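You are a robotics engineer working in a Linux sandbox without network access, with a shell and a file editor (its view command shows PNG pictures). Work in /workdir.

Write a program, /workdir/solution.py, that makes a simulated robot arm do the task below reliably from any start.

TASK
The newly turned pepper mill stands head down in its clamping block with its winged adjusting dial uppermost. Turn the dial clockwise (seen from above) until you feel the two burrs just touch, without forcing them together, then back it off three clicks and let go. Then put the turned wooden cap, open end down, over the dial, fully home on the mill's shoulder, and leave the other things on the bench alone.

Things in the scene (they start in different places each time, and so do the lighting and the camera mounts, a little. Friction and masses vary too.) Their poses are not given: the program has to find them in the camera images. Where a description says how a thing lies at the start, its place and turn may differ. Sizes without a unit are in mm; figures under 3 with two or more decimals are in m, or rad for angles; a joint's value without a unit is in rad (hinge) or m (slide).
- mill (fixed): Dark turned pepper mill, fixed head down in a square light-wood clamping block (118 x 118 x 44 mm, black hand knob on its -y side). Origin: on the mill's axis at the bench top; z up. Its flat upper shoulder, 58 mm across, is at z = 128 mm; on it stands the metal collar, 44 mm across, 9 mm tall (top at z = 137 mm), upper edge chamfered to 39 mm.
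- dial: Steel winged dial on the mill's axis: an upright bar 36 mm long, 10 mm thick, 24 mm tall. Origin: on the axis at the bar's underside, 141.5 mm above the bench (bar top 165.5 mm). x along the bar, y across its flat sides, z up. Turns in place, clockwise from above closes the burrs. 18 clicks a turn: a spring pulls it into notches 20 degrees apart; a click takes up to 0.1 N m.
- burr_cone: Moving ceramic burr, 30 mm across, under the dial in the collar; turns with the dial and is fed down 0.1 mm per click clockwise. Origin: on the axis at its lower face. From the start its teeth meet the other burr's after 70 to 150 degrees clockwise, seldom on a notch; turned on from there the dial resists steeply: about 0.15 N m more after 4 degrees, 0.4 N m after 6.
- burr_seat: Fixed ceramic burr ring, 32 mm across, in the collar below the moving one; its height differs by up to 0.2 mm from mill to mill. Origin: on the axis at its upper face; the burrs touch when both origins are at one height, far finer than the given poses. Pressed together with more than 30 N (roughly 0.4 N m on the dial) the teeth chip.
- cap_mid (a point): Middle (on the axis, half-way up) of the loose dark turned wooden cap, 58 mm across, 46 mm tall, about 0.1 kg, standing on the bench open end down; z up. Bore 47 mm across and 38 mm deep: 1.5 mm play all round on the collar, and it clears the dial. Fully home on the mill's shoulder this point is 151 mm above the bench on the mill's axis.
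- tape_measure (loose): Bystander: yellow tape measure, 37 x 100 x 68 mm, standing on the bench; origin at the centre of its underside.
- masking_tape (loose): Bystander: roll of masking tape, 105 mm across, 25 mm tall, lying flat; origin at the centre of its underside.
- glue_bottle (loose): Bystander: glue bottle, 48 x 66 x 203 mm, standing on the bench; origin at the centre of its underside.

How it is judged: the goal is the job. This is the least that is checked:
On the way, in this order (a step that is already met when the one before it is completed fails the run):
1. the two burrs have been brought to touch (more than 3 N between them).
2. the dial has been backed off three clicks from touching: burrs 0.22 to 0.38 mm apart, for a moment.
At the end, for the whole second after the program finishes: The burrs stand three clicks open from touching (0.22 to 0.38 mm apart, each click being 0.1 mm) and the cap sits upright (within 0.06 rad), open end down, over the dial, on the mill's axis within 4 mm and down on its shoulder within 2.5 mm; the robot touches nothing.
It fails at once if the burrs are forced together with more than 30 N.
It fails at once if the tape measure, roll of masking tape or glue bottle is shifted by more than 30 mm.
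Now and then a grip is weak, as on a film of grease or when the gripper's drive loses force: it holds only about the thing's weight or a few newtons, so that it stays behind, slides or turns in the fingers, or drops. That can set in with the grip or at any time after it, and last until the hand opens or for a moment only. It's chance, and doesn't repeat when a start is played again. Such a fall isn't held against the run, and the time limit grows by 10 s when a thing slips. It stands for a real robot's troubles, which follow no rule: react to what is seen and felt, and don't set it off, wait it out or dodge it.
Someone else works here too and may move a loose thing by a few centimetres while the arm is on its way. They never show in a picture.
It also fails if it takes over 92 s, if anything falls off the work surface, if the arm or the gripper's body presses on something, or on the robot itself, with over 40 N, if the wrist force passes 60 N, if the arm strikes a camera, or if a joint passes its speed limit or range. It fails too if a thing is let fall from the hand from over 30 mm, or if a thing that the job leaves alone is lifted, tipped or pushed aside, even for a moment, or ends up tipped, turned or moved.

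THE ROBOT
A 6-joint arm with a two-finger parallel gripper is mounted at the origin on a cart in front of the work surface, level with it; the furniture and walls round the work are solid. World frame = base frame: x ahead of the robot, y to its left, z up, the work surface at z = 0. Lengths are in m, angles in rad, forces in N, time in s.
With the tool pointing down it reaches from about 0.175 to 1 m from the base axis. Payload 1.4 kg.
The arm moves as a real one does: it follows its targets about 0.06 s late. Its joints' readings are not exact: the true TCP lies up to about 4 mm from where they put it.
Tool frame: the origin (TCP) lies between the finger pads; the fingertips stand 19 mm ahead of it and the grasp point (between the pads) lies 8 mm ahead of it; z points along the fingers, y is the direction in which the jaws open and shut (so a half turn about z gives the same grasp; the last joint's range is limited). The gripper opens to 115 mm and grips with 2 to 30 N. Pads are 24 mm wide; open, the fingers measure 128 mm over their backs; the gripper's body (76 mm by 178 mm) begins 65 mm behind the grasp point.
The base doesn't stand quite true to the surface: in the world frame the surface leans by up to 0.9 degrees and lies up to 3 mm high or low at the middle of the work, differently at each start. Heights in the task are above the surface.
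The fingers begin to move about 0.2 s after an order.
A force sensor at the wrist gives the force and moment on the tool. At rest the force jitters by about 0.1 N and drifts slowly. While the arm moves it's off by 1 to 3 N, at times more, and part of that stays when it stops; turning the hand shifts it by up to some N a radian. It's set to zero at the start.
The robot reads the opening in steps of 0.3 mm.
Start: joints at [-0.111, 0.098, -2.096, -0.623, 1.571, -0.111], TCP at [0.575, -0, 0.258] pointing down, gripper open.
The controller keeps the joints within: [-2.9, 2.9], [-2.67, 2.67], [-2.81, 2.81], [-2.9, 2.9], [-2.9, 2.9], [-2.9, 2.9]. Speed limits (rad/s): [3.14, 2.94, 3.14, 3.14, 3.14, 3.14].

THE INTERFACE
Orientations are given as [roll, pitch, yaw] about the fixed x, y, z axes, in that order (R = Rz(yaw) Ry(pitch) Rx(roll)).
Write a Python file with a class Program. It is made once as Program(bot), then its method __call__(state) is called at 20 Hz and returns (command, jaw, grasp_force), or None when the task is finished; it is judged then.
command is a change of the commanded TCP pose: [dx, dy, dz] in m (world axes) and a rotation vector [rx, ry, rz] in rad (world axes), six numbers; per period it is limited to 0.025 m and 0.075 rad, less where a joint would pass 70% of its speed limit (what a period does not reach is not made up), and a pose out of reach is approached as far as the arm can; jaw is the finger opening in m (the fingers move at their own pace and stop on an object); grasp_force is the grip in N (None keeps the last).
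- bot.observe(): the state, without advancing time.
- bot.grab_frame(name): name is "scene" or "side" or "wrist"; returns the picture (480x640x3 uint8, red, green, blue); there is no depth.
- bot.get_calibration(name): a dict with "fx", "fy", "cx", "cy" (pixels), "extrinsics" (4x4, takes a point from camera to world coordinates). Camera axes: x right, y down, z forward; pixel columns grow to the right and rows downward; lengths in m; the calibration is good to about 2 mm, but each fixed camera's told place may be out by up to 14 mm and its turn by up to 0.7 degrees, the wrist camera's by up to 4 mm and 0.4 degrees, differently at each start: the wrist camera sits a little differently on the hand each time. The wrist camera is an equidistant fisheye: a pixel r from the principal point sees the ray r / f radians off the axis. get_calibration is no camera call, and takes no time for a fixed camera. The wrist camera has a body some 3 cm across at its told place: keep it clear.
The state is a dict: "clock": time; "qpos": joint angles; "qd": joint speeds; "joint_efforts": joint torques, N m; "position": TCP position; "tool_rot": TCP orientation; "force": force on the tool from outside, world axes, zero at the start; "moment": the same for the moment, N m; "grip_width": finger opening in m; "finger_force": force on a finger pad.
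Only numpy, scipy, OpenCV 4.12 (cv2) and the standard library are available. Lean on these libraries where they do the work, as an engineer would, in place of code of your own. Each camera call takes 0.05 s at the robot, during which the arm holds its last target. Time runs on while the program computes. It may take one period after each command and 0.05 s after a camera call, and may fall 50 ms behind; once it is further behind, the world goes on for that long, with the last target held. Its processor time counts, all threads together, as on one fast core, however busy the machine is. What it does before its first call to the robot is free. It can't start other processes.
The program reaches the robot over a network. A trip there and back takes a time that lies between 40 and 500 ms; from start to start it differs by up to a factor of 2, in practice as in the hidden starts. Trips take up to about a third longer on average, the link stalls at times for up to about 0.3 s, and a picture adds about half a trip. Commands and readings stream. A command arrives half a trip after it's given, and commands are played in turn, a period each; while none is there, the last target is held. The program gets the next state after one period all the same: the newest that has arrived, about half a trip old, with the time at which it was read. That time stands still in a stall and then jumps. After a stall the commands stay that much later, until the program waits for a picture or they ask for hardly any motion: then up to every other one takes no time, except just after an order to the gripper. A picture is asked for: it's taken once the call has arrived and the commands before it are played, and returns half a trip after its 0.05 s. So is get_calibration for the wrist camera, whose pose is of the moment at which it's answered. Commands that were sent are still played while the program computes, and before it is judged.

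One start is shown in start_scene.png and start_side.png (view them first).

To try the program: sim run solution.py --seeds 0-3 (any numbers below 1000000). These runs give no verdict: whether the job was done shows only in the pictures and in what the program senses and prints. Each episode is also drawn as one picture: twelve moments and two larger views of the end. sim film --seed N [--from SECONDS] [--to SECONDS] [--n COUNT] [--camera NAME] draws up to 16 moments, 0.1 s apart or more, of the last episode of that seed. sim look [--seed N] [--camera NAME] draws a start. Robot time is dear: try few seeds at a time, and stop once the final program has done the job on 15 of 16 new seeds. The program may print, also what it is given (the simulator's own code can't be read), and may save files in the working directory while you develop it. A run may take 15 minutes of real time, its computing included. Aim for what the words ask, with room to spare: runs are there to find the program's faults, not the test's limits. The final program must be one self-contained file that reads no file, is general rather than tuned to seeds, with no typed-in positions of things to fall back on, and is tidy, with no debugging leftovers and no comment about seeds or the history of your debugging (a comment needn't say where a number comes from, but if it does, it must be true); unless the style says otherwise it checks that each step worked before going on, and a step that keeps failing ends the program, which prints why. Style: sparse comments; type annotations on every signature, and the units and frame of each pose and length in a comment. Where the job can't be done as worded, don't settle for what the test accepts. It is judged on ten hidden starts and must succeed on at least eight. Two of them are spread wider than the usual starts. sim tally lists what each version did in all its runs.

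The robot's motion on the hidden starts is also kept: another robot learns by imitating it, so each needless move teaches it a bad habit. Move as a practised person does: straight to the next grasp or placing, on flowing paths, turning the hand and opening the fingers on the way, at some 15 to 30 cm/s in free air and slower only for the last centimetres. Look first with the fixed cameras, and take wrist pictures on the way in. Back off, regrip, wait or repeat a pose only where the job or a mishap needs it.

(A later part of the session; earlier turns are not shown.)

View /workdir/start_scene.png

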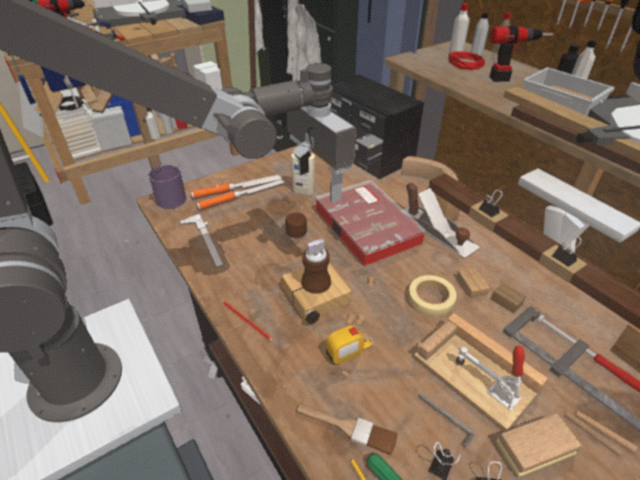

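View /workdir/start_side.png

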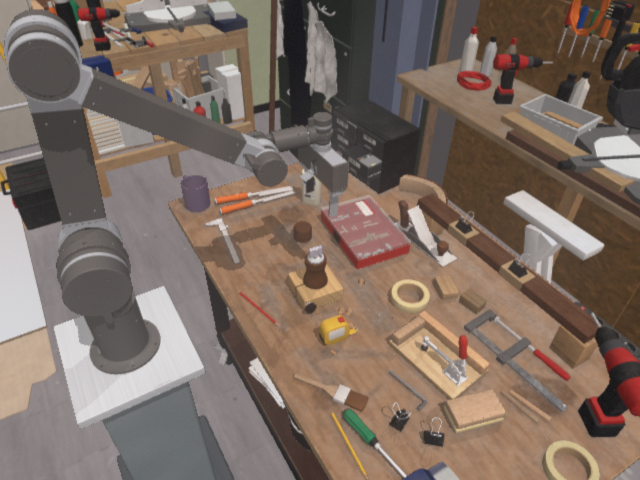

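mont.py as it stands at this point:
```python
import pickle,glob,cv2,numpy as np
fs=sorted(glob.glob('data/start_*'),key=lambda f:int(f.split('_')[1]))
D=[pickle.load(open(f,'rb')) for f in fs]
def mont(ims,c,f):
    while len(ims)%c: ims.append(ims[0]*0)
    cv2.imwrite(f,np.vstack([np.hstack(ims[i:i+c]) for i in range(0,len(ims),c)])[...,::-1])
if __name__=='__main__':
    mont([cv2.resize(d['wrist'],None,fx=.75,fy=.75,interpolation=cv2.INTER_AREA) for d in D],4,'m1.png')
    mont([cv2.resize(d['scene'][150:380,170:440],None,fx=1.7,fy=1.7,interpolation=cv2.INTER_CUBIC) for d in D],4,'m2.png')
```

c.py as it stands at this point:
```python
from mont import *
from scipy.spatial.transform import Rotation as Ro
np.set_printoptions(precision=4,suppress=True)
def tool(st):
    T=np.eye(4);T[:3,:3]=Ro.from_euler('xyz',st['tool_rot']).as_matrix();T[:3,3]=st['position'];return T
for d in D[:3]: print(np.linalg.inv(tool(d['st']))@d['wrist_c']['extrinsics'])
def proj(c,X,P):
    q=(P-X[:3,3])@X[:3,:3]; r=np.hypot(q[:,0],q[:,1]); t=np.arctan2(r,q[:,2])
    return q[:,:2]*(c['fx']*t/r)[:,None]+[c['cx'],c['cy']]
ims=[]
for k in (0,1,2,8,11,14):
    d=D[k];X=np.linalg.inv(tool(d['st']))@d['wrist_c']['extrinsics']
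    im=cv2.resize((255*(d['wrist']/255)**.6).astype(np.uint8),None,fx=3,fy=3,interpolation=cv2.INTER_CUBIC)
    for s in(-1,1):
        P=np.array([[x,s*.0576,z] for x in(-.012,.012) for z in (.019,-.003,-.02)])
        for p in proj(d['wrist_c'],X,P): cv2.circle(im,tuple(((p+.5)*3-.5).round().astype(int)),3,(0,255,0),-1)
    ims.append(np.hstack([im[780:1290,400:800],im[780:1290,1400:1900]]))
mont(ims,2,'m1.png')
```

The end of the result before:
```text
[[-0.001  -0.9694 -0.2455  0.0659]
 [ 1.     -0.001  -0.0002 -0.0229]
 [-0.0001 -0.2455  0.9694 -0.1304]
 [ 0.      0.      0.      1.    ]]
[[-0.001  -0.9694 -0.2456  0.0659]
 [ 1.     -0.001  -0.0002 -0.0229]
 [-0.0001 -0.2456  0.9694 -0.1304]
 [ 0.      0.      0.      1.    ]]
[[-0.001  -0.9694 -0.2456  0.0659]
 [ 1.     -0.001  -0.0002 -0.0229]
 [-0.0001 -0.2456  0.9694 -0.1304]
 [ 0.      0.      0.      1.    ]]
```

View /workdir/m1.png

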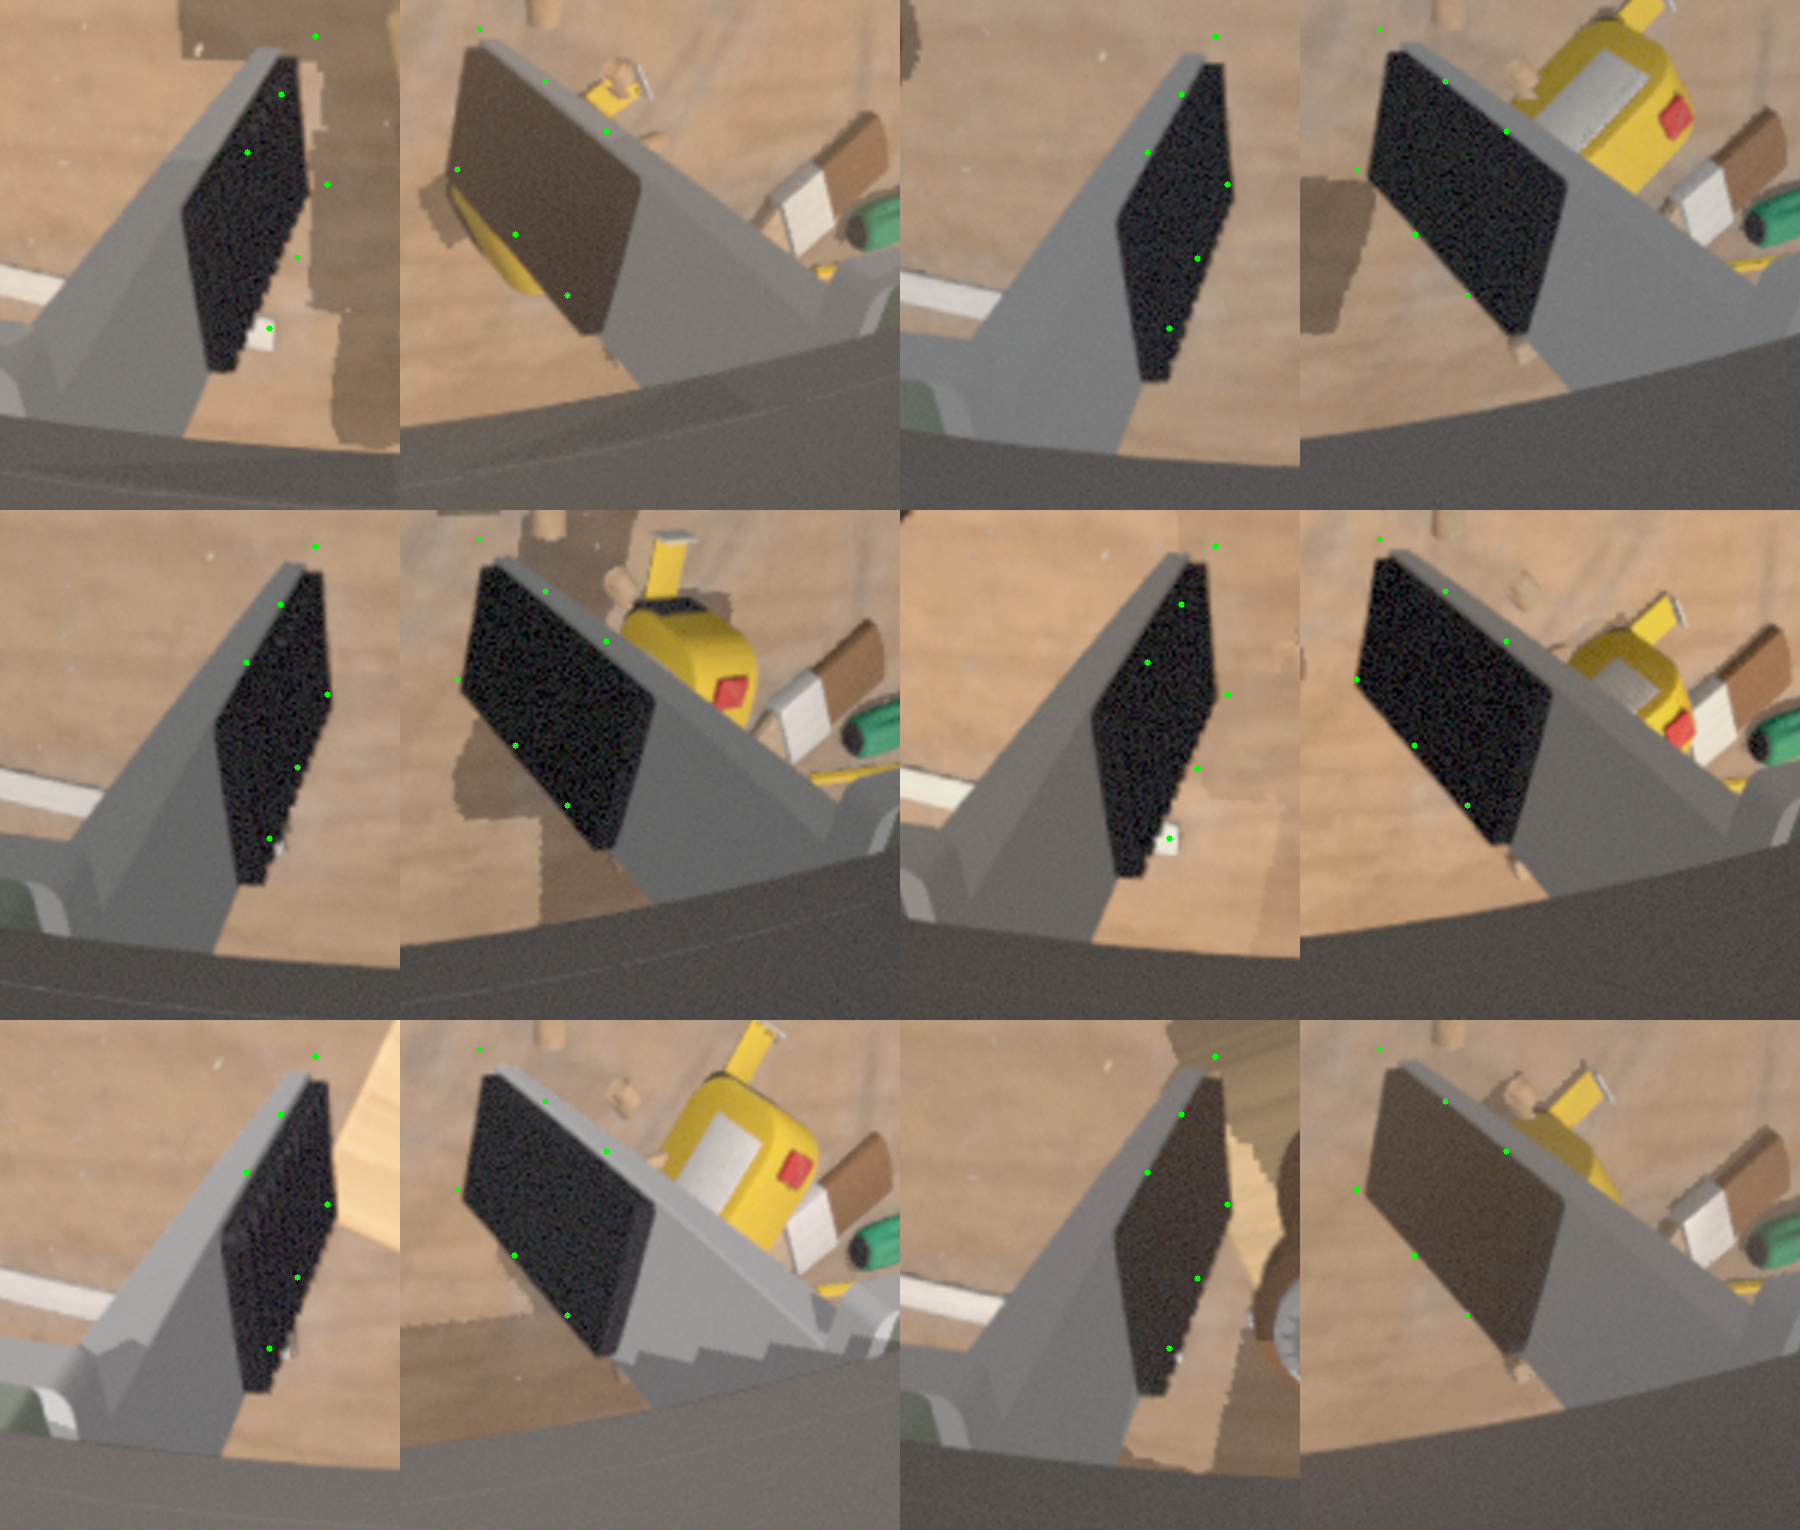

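```bash
cd /workdir; cat > vis.py <<'E'
from __future__ import annotations

from collections.abc import Callable, Generator
from dataclasses import dataclass
from itertools import product
from typing import Any

import cv2
import numpy as np
from scipy.ndimage import gaussian_filter1d, map_coordinates
from scipy.optimize import least_squares
from scipy.spatial.transform import Rotation

Array = np.ndarray

def rings(*profile: tuple[float, float], count: int = 36) -> Array:
    """Vertices of a turned shape from (radius, z) pairs; m, the shape's own frame."""
    a = np.linspace(0, 2 * np.pi, count, endpoint=False)
    return np.vstack([np.c_[r * np.cos(a), r * np.sin(a), np.full(count, z)] for r, z in profile])


def box(*spans: tuple[float, float]) -> Array:
    return np.array(list(product(*spans)))


class View:
    def __init__(self, image: Array, calibration: dict[str, Any], pose: Array, fisheye: bool) -> None:
        self.rgb = cv2.GaussianBlur(image.astype(np.float32), (0, 0), 0.7)
        self.focal = np.array([calibration["fx"], calibration["fy"]])
        self.centre = np.array([calibration["cx"], calibration["cy"]])
        self.pose = pose
        self.fisheye = fisheye

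    def project(self, points: Array) -> Array:
        q = (points - self.pose[:3, 3]) @ self.pose[:3, :3]
        r = np.hypot(q[..., 0], q[..., 1]) + 1e-9
        scale = np.arctan2(r, q[..., 2]) / r if self.fisheye else 1 / q[..., 2]
        return q[..., :2] * scale[..., None] * self.focal + self.centre


def sample(channel: Array, pixels: Array) -> Array:
    return map_coordinates(channel, np.moveaxis(pixels[..., ::-1], -1, 0), order=1, mode="nearest")


def contour(view: View, vertices: Array, count: int = 60) -> tuple[Array, Array]:
    pixels = view.project(vertices)
    start = cv2.convexHull(pixels.astype(np.float32), returnPoints=False).ravel()
    end = np.roll(start, -1)
    run = np.r_[0, np.cumsum(np.linalg.norm(pixels[end] - pixels[start], axis=1))]
    place = np.interp((np.arange(count) + 0.5) / count * run[-1], run, np.arange(len(run)))
    side, share = place.astype(int), place % 1
    weights = np.zeros((count, len(vertices)))
    weights[np.arange(count), start[side]] = 1 - share
    weights[np.arange(count), end[side]] = share
    along = pixels[end[side]] - pixels[start[side]]
    return weights, np.c_[along[:, 1], -along[:, 0]] / np.linalg.norm(along, axis=1, keepdims=True)


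def fit_outline(view, channel, parts, guess, spread, reaches, visible=None, dbg=None):
    params = guess = np.array(guess, float)
    for reach in reaches:
        shapes = parts(params)
        traced = [contour(view, shape) for shape in shapes]
        normals = np.vstack([n for _, n in traced])
        def outline(p):
            return view.project(np.vstack([w @ s for (w, _), s in zip(traced, parts(p))]))
        pixels = outline(params)
        offsets = np.arange(-reach - 1, reach + 1.01, 0.25)
        profiles = sample(channel, pixels[:, None] + offsets[:, None] * normals[:, None])
        fall = -gaussian_filter1d(profiles, 2.5, axis=1, order=1, mode="nearest")[:, 4:-4]
        best = fall.argmax(1)
        edges = pixels + offsets[4:-4][best, None] * normals
        keep = (best > 0) & (best < fall.shape[1] - 1) & (fall.max(1) > 0.25)
        shown = np.ones(len(pixels), bool) if visible is None else visible(pixels, params)
        keep &= shown
        def misfit(p):
            return np.r_[((outline(p) - edges) * normals).sum(1)[keep], (p - guess) / spread]
        result = least_squares(misfit, params, loss="cauchy", f_scale=max(0.7, reach / 5), x_scale=spread, max_nfev=12,ftol=1e-4)
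        params = result.x
    res=np.abs(result.fun[:-len(params)])
    if dbg is not None: dbg.update(edges=edges,keep=keep,normals=normals,traced=traced,pix=outline(params),res=res)
    return params, float((res < 1.0).sum() / max(shown.sum(), len(shown) / 3))
E
cat > c.py <<'E'
from mont import *
from vis import *
import time
np.set_printoptions(precision=2,suppress=True,linewidth=150)
def tool(st):
    T=np.eye(4);T[:3,:3]=Rotation.from_euler('xyz',st['tool_rot']).as_matrix();T[:3,3]=st['position'];return T
g=np.array([.011,.0035,.017,-.024,0])
def pads(g,w): return [box((-g[0],g[0]),(s*(w/2+g[4]),s*(w/2+g[1]+g[4])),(g[2],g[3])) for s in(-1,1)]
for it in range(3):
    rec=[];ims=[]
    for d in D:
        X=np.linalg.inv(tool(d['st']))@d['wrist_c']['extrinsics']
        v=View(d['wrist'],d['wrist_c'],X,True); dbg={}; w=d['st']['grip_width']
        t=time.time()
        p,q=fit_outline(v,-v.rgb[...,2],lambda p:[s-p for s in pads(g,w)],np.zeros(3),np.full(3,.004),(14,8,3),dbg=dbg)
        rec.append((v,p,dbg,w))
        if it==2: print(p*1e3,q,np.median(dbg['res']),time.time()-t)
        im=cv2.resize(d['wrist'],None,fx=2,fy=2)
        for x in dbg['pix']: cv2.circle(im,tuple(((x+.5)*2-.5).round().astype(int)),1,(0,255,0),-1)
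        ims.append(np.hstack([im[520:820,370:520],im[520:820,940:1160]]))
    def f(z):
        r=[]
        for k,(v,p,b,w) in enumerate(rec):
            e=z[5+6*k:11+6*k]
            R=Rotation.from_rotvec(e[3:]).as_matrix(); c=v.pose[:3,3]
            P=np.vstack([W@(s-e[:3]) for (W,_),s in zip(b['traced'],pads(z[:5],w))])
            P=(P-c)@R+c
            r+=[((v.project(P)-b['edges'])*b['normals']).sum(1)[b['keep']],e[:3]/.002*.7,e[3:]/.003*.7]
        r.append([z[4]/.0003])
        return np.concatenate(r)
    z=least_squares(f,np.r_[g,np.concatenate([np.r_[r[1],0,0,0] for r in rec])],loss='soft_l1',x_scale=.001,max_nfev=15).x
    g=z[:5];print('g',g*1e3,'mean',z[5:].reshape(-1,6).mean(0)*1e3,'sd',z[5:].reshape(-1,6).std(0)*1e3)
mont(ims,4,'m1.png')
E
python c.py
```

View /workdir/m1.png

```text
g [ 10.91   3.2   15.11 -28.94  -0.1 ] mean [ 0.56  0.26 -0.11  3.97 -0.18 -1.16] sd [1.55 1.61 1.68 1.98 0.9  1.97]
g [ 10.91   3.1   17.39 -29.28  -0.11] mean [ 0.38 -0.39 -0.11 -1.52  0.56 -1.5 ] sd [1.54 1.58 1.67 2.16 0.95 2.15]
[ 1.38  2.49 -0.06] 0.95 0.2692882741387733 0.008768796920776367
[ 2.05 -1.47  0.24] 0.9833333333333333 0.20143313072172508 0.008396148681640625
[ 3.04 -0.68 -1.14] 0.9583333333333334 0.23894768042762693 0.0075566768646240234
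[-0.22 -0.32  0.92] 1.0 0.22867451591346105 0.006739139556884766
[-2.71 -1.1  -2.32] 0.9666666666666667 0.25320418905769426 0.006309986114501953
[-1.12 -0.28 -3.73] 1.0 0.24257535314803202 0.0070879459381103516
[-0.   -1.4   2.16] 0.9916666666666667 0.20880980071690683 0.007055044174194336
[-0.1   0.88  0.32] 0.975 0.23866978782402248 0.0066089630126953125
[1.02 1.29 0.38] 0.975 0.21150477604630136 0.006765127182006836
[-0.1  -1.77  0.45] 0.9666666666666667 0.23201893705527737 0.007127046585083008
[ 2.13  2.33 -2.76] 0.9916666666666667 0.20889022602569168 0.007029294967651367
[ 3.03 -1.25 -1.8 ] 0.975 0.22876493528769373 0.005940914154052734
[-1.21  0.12  1.71] 0.9916666666666667 0.23781336808405873 0.006876945495605469
[ 0.15 -2.14  1.22] 0.9833333333333333 0.2465684957503217 0.007117748260498047
[ 1.67 -1.11 -0.07] 0.9916666666666667 0.24144480352943493 0.0073282718658447266
[-0.66  3.5   1.73] 1.0 0.2506217067695412 0.007611989974975586
g [ 10.91   3.11  17.59 -29.29  -0.11] mean [ 0.4  -0.4  -0.11 -1.71  0.5  -1.32] sd [1.55 1.57 1.67 2.5  1.2  2.08]
```

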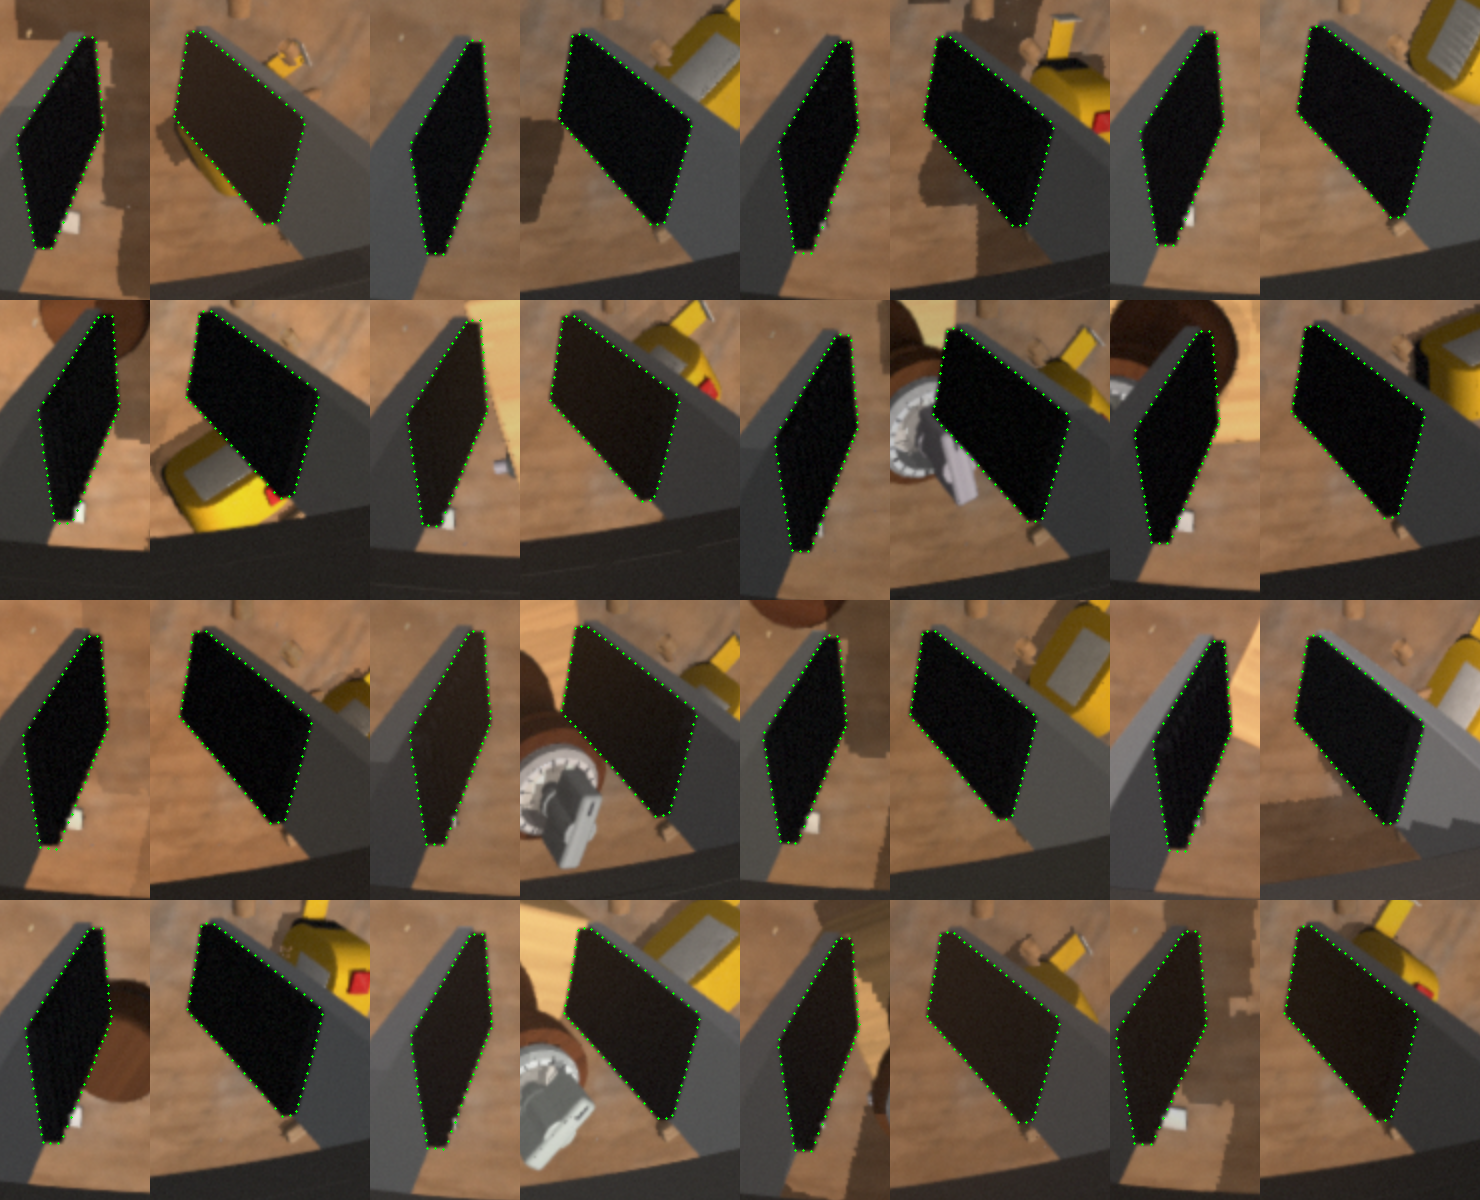

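```bash
cd /workdir; cat > vis.py <<'E'
"""Set a pepper mill's burrs three clicks open from touching, then put its cap on."""
from __future__ import annotations

from collections.abc import Callable, Generator
from dataclasses import dataclass
from itertools import product
from typing import Any

import cv2
import numpy as np
from scipy.interpolate import BSpline
from scipy.ndimage import gaussian_filter1d, map_coordinates
from scipy.optimize import least_squares
from scipy.spatial.transform import Rotation, Slerp

Array = np.ndarray
Command = tuple[Array, float, float]  # pose change (m, rad, world), opening (m), grip (N)
Steps = Generator[Command, None, Any]


def rings(*profile: tuple[float, float], count: int = 48) -> Array:
    """Vertices of a turned shape from (radius, z) pairs; m, the shape's own frame."""
    a = np.linspace(0, 2 * np.pi, count, endpoint=False)
    return np.vstack([np.c_[r * np.cos(a), r * np.sin(a), np.full(count, z)] for r, z in profile])


def box(*spans: tuple[float, float]) -> Array:
    """Corners of a box from its x, y and z spans; m, the shape's own frame."""
    return np.array(list(product(*spans)))


def about_z(angle: float) -> Array:
    return Rotation.from_euler("z", angle).as_matrix()


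# Shapes and heights: m, from the thing's axis at the bench top, z up.
SHOULDER_Z, BAR_BOTTOM_Z, BAR_TOP_Z = 0.128, 0.1415, 0.1655
CAP_RADIUS, CAP_HEIGHT = 0.029, 0.046
COLLAR = rings((0.022, SHOULDER_Z), (0.022, 0.1345), (0.0195, 0.137))
BAR = box((-0.018, 0.018), (-0.005, 0.005), (BAR_BOTTOM_Z, BAR_TOP_Z))
CAP = rings((CAP_RADIUS, 0.0), (CAP_RADIUS, CAP_HEIGHT - 0.003), (CAP_RADIUS - 0.003, CAP_HEIGHT))
SEARCH_AREA = ((0.30, 0.80), (-0.35, 0.45))  # m, world x and y: the bench in front of the arm


def pads(opening: float) -> list[Array]:
    """The two black finger pads; m, tool frame."""
    face = opening / 2 - 0.0001
    return [box((-0.0109, 0.0109), (s * face, s * (face + 0.0031)), (-0.0293, 0.0176)) for s in (-1, 1)]


def fingers(opening: float) -> list[Array]:
    """Generous hulls of the two fingers; m, tool frame."""
    face = opening / 2 - 0.001
    return [np.vstack([box((-0.013, 0.014), (s * face, s * (face + 0.008)), (0.02,)),
                       box((-0.015, 0.018), (s * face, s * (face + 0.02)), (-0.06,))]) for s in (-1, 1)]


def grid(xs: tuple[float, float], ys: tuple[float, float], step: float, z: float = 0.0) -> Array:
    """Points on a level plane; m, world."""
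    x, y = np.meshgrid(np.arange(*xs, step), np.arange(*ys, step))
    return np.c_[x.ravel(), y.ravel(), np.full(x.size, z)]


def grid_around(place: Array, reach: float, step: float) -> Array:
    """Points on a level square about a place; m, world."""
    return grid((-reach, reach), (-reach, reach), step) + place


def ramp(value: Array, zero: float, one: float) -> Array:
    return np.clip((value - zero) / (one - zero), 0, 1)


def sample(channel: Array, pixels: Array) -> Array:
    return map_coordinates(channel, np.moveaxis(pixels[..., ::-1], -1, 0), order=1, mode="constant")


class View:
    """A picture with its camera model and maps of the materials in it."""

    def __init__(self, image: Array, lens: dict[str, Any], pose: Array, fisheye: bool = False) -> None:
        self.rgb = cv2.GaussianBlur(image.astype(np.float32), (0, 0), 0.7)
        self.focal = np.array([lens["fx"], lens["fy"]])  # pixels
        self.centre = np.array([lens["cx"], lens["cy"]])  # pixels
        self.pose = pose  # 4x4, camera to world, m
        self.fisheye = fisheye
        self.clear = np.ones(image.shape[:2], np.float32)  # 0 where the hand hides the scene

    def project(self, points: Array) -> Array:
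        """Pixels of points given in m, world."""
        q = (points - self.pose[:3, 3]) @ self.pose[:3, :3]
        r = np.hypot(q[..., 0], q[..., 1]) + 1e-9
        scale = np.arctan2(r, q[..., 2]) / r if self.fisheye else 1 / q[..., 2]
        return q[..., :2] * scale[..., None] * self.focal + self.centre

    def read(self, channel: Array, points: Array) -> Array:
        return sample(channel, self.project(points))

    def hide(self, vertices: Array) -> None:
        """Masks the convex hull of vertices given in m, world."""
        cv2.fillConvexPoly(self.clear, cv2.convexHull(self.project(vertices).round().astype(np.int32)), 0.0)

    def classify(self) -> View:
        """Colour ratios are taken relative to the bench, so light and shadow matter little."""
        red, green, blue = cv2.split(cv2.log(self.rgb + 4))
        bench = self.project(grid(*SEARCH_AREA, 0.015))
        bench = bench[sample(self.clear, bench) > 0.5]
        rg, gb = red - green, green - blue
        rg0, gb0, green0 = (np.median(sample(c, bench)) for c in (rg, gb, green))
        self.wood = (ramp(rg - rg0, 0.03, 0.12) * ramp(rg - rg0, 0.6, 0.45) * ramp(gb - gb0, -0.2, -0.1)
                     * ramp(green - green0, -0.15, -0.4) * self.clear)
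        self.steel = ramp((rg + gb) / (rg0 + gb0), 0.6, 0.35) * ramp(green - green0, -1.3, -0.9) * self.clear
        self.pale = ramp(gb - rg - (gb0 - rg0), 0.03, 0.15) * self.clear
        return self


def contour(view: View, vertices: Array, count: int = 60) -> tuple[Array, Array]:
    """Points evenly spread on a convex shape's outline, as vertex weights, and their outward normals."""
    pixels = view.project(vertices)
    start = cv2.convexHull(pixels.astype(np.float32), returnPoints=False).ravel()
    end = np.roll(start, -1)
    run = np.r_[0, np.cumsum(np.linalg.norm(pixels[end] - pixels[start], axis=1))]
    place = np.interp((np.arange(count) + 0.5) / count * run[-1], run, np.arange(len(run)))
    side, share = place.astype(int), place % 1
    weights = np.zeros((count, len(vertices)))
    weights[np.arange(count), start[side]] = 1 - share
    weights[np.arange(count), end[side]] = share
    along = pixels[end[side]] - pixels[start[side]]
    return weights, np.c_[along[:, 1], -along[:, 0]] / np.linalg.norm(along, axis=1, keepdims=True)


def fit_outline(view: View, channel: Array, parts: Callable[[Array], list[Array]], guess: Array,
                spread: Array, reaches: tuple[int, ...]) -> tuple[Array, float]:
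    """Fits the joint outline of convex parts to the places where the channel falls outward.

    Returns the parameters and the share of the visible outline that lies on an edge."""
    params = guess
    for reach in reaches:  # pixels
        shapes = parts(params)
        traced = [contour(view, shape) for shape in shapes]
        normals = np.vstack([n for _, n in traced])

        def outline(p: Array) -> Array:
            return view.project(np.vstack([w @ shape for (w, _), shape in zip(traced, parts(p))]))

        pixels = outline(params)
        shown = sample(view.clear, pixels + 2 * normals) * sample(view.clear, pixels - 2 * normals) > 0.9
        for shape in shapes:
            hull = cv2.convexHull(view.project(shape).astype(np.float32))
            shown &= [cv2.pointPolygonTest(hull, tuple(p), True) < -0.5 for p in pixels + 2 * normals]
        offsets = np.arange(-reach - 1, reach + 1.01, 0.25)
        rays = pixels[:, None] + offsets[:, None] * normals[:, None]
        fall = -gaussian_filter1d(sample(channel, rays), 2.5, axis=1, order=1, mode="nearest")
        fall = (fall * sample(view.clear, rays))[:, 4:-4]
        best = fall.argmax(1)
        edges = pixels + offsets[4:-4][best, None] * normals
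        keep = shown & (best > 0) & (best < fall.shape[1] - 1) & (fall.max(1) > 0.2)

        def misfit(p: Array) -> Array:
            return np.r_[((outline(p) - edges) * normals).sum(1)[keep], (p - guess) / spread]

        result = least_squares(misfit, params, loss="cauchy", f_scale=max(0.7, reach / 5),
                               x_scale=spread, max_nfev=12, ftol=1e-4)
        params = result.x
    on_edge = np.abs(result.fun[:-len(params)]) < 1.0
    return params, float(on_edge.sum() / max(shown.sum(), len(shown) / 3))


def correct_mount(image: Array, lens: dict[str, Any], mount: Array, opening: float) -> Array:
    """The wrist camera's pose (4x4, m, tool frame), shifted so that the pads lie where they are seen."""
    view = View(image, lens, mount, fisheye=True)
    shift, quality = fit_outline(view, -view.rgb[..., 2], lambda p: [pad - p for pad in pads(opening)],
                                 np.zeros(3), np.full(3, 0.004), (16, 8, 3))
    corrected = mount.copy()
    if quality > 0.6:
        corrected[:3, 3] += shift
    return corrected


def spot_mill(views: list[View]) -> Array | None:
    """The mill's rough foot point (m, world): a dark body with a steel top, standing in a pale block."""
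    places = grid(*SEARCH_AREA, 0.007)
    body = rings((0.012, 0.055), (0.012, 0.08), (0.012, 0.1), count=3)
    top = rings((0.012, 0.137), (0.003, 0.155), count=3)
    block = rings((0.05, 0.044), count=8)
    found = []
    for view in views:
        wood, steel, pale = (view.read(c, places[:, None] + p).mean(1)
                             for c, p in ((view.wood, body), (view.steel, top), (view.pale, block)))
        score = wood * steel * (0.3 + pale)
        best = places[score.argmax()]
        near = (np.linalg.norm(places - best, axis=1) < 0.025) & (score > 0.6 * score.max())
        if score.max() > 0.1:
            found.append((score.max(), np.average(places[near], axis=0, weights=score[near])))
    if not found:
        return None
    surest = max(found, key=lambda f: f[0])[1]
    return np.mean([p for _, p in found if np.linalg.norm(p - surest) < 0.05], axis=0)


def measure_dial(view: View, near: Array, reach: float) -> tuple[Array, float] | None:
    """The mill's foot point (m, world) and the bar's yaw (rad, world, within a half turn)."""
    places = grid_around(near, reach, 0.002)
    inside, outside = rings((0.018, 0.135), count=12), rings((0.0255, SHOULDER_Z), count=12)
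    score = view.read(view.steel, places[:, None] + inside).mean(1)
    score *= view.read(view.wood, places[:, None] + outside).mean(1)
    foot = places[score.argmax()]
    if score.max() < 0.25:
        return None
    steel = view.rgb[..., 2] - 0.7 * view.rgb[..., 0]
    foot, _ = fit_outline(view, steel, lambda p: [COLLAR + p], foot, np.array([0.01, 0.01, 0.004]), (6, 3))

    yaws = np.radians(np.arange(-90, 90, 2.0))
    along = np.r_[np.linspace(-0.017, -0.008, 7), np.linspace(0.008, 0.017, 7)]
    turns = Rotation.from_euler("z", yaws[:, None]).as_matrix()

    def flanks(channel: Array, half_width: float) -> Array:
        points = np.array([(x, y, BAR_TOP_Z) for x in along for y in (-half_width, half_width)])
        return view.read(channel, np.einsum("aij,pj->api", turns, points) + foot)

    light = np.log(view.rgb[..., 2] + 10)
    step = np.minimum(np.abs(flanks(light, 0.0037) - flanks(light, 0.006)), 0.25).mean(1)
    face = np.hstack([flanks(light, 0.003), flanks(light, 0.001)])
    blotch = np.minimum(np.abs(face - np.median(face, axis=1, keepdims=True)), 0.25).mean(1)
    yaw = yaws[(step - blotch + 0.5 * flanks(view.steel, 0.0035).mean(1)).argmax()]

    def parts(p: Array) -> list[Array]:
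        return [COLLAR + p[:3], BAR @ about_z(p[3]).T + p[:3]]

    pose, quality = fit_outline(view, steel, parts, np.r_[foot, yaw], np.array([0.005, 0.005, 0.004, 0.03]), (4, 2))
    unhidden = view.read(view.clear, np.vstack(parts(pose))).mean()
    view.dbg=(score.max(),quality,unhidden,yaw)
    return (pose[:3], float(pose[3])) if quality > 0.6 and unhidden > 0.9 else None


def cap_scores(view: View, places: Array) -> Array:
    """How much the picture looks like a cap standing at each place (m, world)."""
    inside = rings((0.021, CAP_HEIGHT), (0.01, CAP_HEIGHT), (0.018, 0.015), count=6)
    outside = rings((0.052, CAP_HEIGHT / 2), count=12)
    return (view.read(view.wood, places[:, None] + inside).mean(1)
            - 0.7 * view.read(view.wood, places[:, None] + outside).mean(1))
E
cat > c.py <<'E'
from mont import *
from vis import *
import time
np.set_printoptions(precision=1,suppress=True,linewidth=150)
def tool(st):
    T=np.eye(4);T[:3,:3]=Rotation.from_euler('xyz',st['tool_rot']).as_matrix();T[:3,3]=st['position'];return T
def wview(im,c,T,X,w):
    v=View(im,c,T@X,True)
    for f in fingers(w): v.hide(f@T[:3,:3].T+T[:3,3])
    v.hide(np.array([(x,y,-.057) for x in(-.03,0,.02) for y in np.linspace(-.09,.09,9)])@T[:3,:3].T+T[:3,3])
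    v.clear[410:]=0
    return v.classify()
ims=[];ims2=[];ims3=[]
def dots(im,px,s,c=(0,255,0)):
    for x in px: cv2.circle(im,tuple(((x+.5)*s-.5).round().astype(int)),1,c,-1)
for k,d in enumerate(D):
    T=tool(d['st']);w=d['st']['grip_width']
    t=time.time()
    X=correct_mount(d['wrist'],d['wrist_c'],np.linalg.inv(T)@d['wrist_c']['extrinsics'],w)
    v=wview(d['wrist'],d['wrist_c'],T,X,w)
    F=[View(d[n],d[n+'_c'],d[n+'_c']['extrinsics']).classify() for n in('scene','side')]
    t1=time.time();m=spot_mill(F);t2=time.time();v.dbg=None
    r=measure_dial(v,m,.04);t3=time.time()
    P=grid(*SEARCH_AREA,.007);P=P[np.linalg.norm(P-m,axis=1)>.08]
    sc=[cap_scores(x,P) for x in F+[v]]
    print(k,m*1e3,r and (r[0]*1e3,round(np.degrees(r[1]))),v.dbg and np.round(v.dbg,2).tolist(),[(P[s.argmax(),:2]*1e3,round(float(s.max()),2)) for s in sc],P[sum(sc).argmax()]*1e3,np.diff([t,t1,t2,t3,time.time()])*1e3)
    im=cv2.resize(d['wrist'],None,fx=3,fy=3)
    if r:
        for s in (COLLAR+r[0],BAR@about_z(r[1]).T+r[0]): dots(im,v.project(contour(v,s)[0]@s),3)
    c=(v.project(m+[0,0,.14])*3).astype(int); ims.append(np.pad(im,((0,200),(0,0),(0,0)))[c[1]-190:c[1]+190,c[0]-190:c[0]+190])
    ims2.append(cv2.resize((np.dstack([v.wood,v.steel,.5*v.pale+.5*(1-v.clear)])*255).astype(np.uint8),None,fx=.7,fy=.7))
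    f=F[0];ims3.append(cv2.resize((np.dstack([f.wood,f.steel,f.pale])*255).astype(np.uint8),None,fx=.7,fy=.7))
mont(ims,4,'m1.png');mont(ims2[:12]+ims3[8:12],4,'m2.png')
E
python c.py
```

View /workdir/m1.png

View /workdir/m2.png

```text
0 [474.2  -4.2   0. ] None None [(array([622., 189.]), 0.9), (array([615., 168.]), 0.95), (array([615., 182.]), 1.0)] [622. 175.   0.] [39.7 28.5  2.9 50.4]
1 [483.4 -11.4   0. ] None None [(array([510., 301.]), 0.72), (array([496., 273.]), 0.86), (array([503., 280.]), 1.0)] [503. 280.   0.] [29.5 27.8  2.9 48. ]
2 [561.9 -21.7   0. ] (array([565.4, -28.6,  -0.4]), 2) [0.88, 0.93, 1.0, 0.03] [(array([566., 259.]), 0.88), (array([587., 287.]), 0.91), (array([580., 266.]), 1.0)] [573. 266.   0.] [21.9 27.4 15.5 48.7]
3 [557.1 -19.4   0. ] (array([566.3,  -2.8,  -1. ]), 25) [0.92, 0.99, 1.0, 0.45] [(array([517., 266.]), 0.88), (array([531., 266.]), 0.88), (array([531., 287.]), 1.0)] [531. 273.   0.] [22.5 27.  15.1 49.2]
4 [523.2 -46.8   0. ] (array([531.5, -45. ,  -0.3]), -12) [0.82, 0.9, 0.92, -0.21] [(array([510., 105.]), 0.93), (array([510., 126.]), 0.87), (array([531., 112.]), 0.68)] [510. 112.   0.] [22.7 28.2 16.  51.6]
5 [468.6  38.2   0. ] None None [(array([468., 224.]), 0.91), (array([475., 217.]), 0.83), (array([482., 224.]), 1.0)] [475. 217.   0.] [22.8 28.8  2.8 50.5]
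6 [ 507.4 -105.3    0. ] None None [(array([622., 161.]), 0.92), (array([629., 161.]), 0.95), (array([615., 140.]), 1.0)] [622. 154.   0.] [21.8 27.2  2.8 49.3]
7 [495.8 130.3   0. ] None None [(array([636., 252.]), 0.8), (array([636., 266.]), 0.8), (array([643., 245.]), 0.99)] [636. 252.   0.] [24.2 28.6  2.9 50. ]
8 [530.6 -39.8   0. ] (array([534.5, -17.3,   0.5]), -4) [0.87, 0.97, 0.99, -0.07] [(array([538., 245.]), 0.89), (array([524., 231.]), 0.8), (array([531., 252.]), 0.99)] [538. 245.   0.] [22.1 29.6 15.2 50. ]
9 [ 452.6 -113.7    0. ] None None [(array([587., 182.]), 0.88), (array([580., 182.]), 0.81), (array([601., 168.]), 0.98)] [587. 182.   0.] [23.8 29.   2.6 47.3]
10 [447.7  15.8   0. ] None None [(array([559., 147.]), 0.67), (array([545., 154.]), 0.61), (array([545., 133.]), 1.0)] [552. 133.   0.] [23.1 28.5  2.9 51.1]
11 [469.9  27.9   0. ] None None [(array([559., 196.]), 0.71), (array([580., 224.]), 0.7), (array([573., 196.]), 1.0)] [573. 210.   0.] [23.6 28.7  3.  50.6]
12 [489.7 -40.7   0. ] None [0.27, 0.65, 0.4, 0.38] [(array([433.,  91.]), 0.97), (array([419., 112.]), 0.93), (array([461.,  84.]), 0.44)] [433.  91.   0.] [24.5 29.7 20.  49.6]
13 [ 458.3 -113.8    0. ] None None [(array([496., 252.]), 0.89), (array([489., 252.]), 0.93), (array([503., 252.]), 1.0)] [496. 252.   0.] [23.6 29.4  3.  50.8]
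14 [455.1  45.4   0. ] None None [(array([615., 182.]), 0.87), (array([608., 154.]), 0.95), (array([622., 161.]), 1.0)] [615. 161.   0.] [22.  27.6  2.8 49.6]
15 [452.4 -91.8   0. ] None None [(array([545., 189.]), 0.89), (array([538., 189.]), 0.94), (array([545., 189.]), 1.0)] [545. 189.   0.] [24.2 28.7  2.8 51.6]
```

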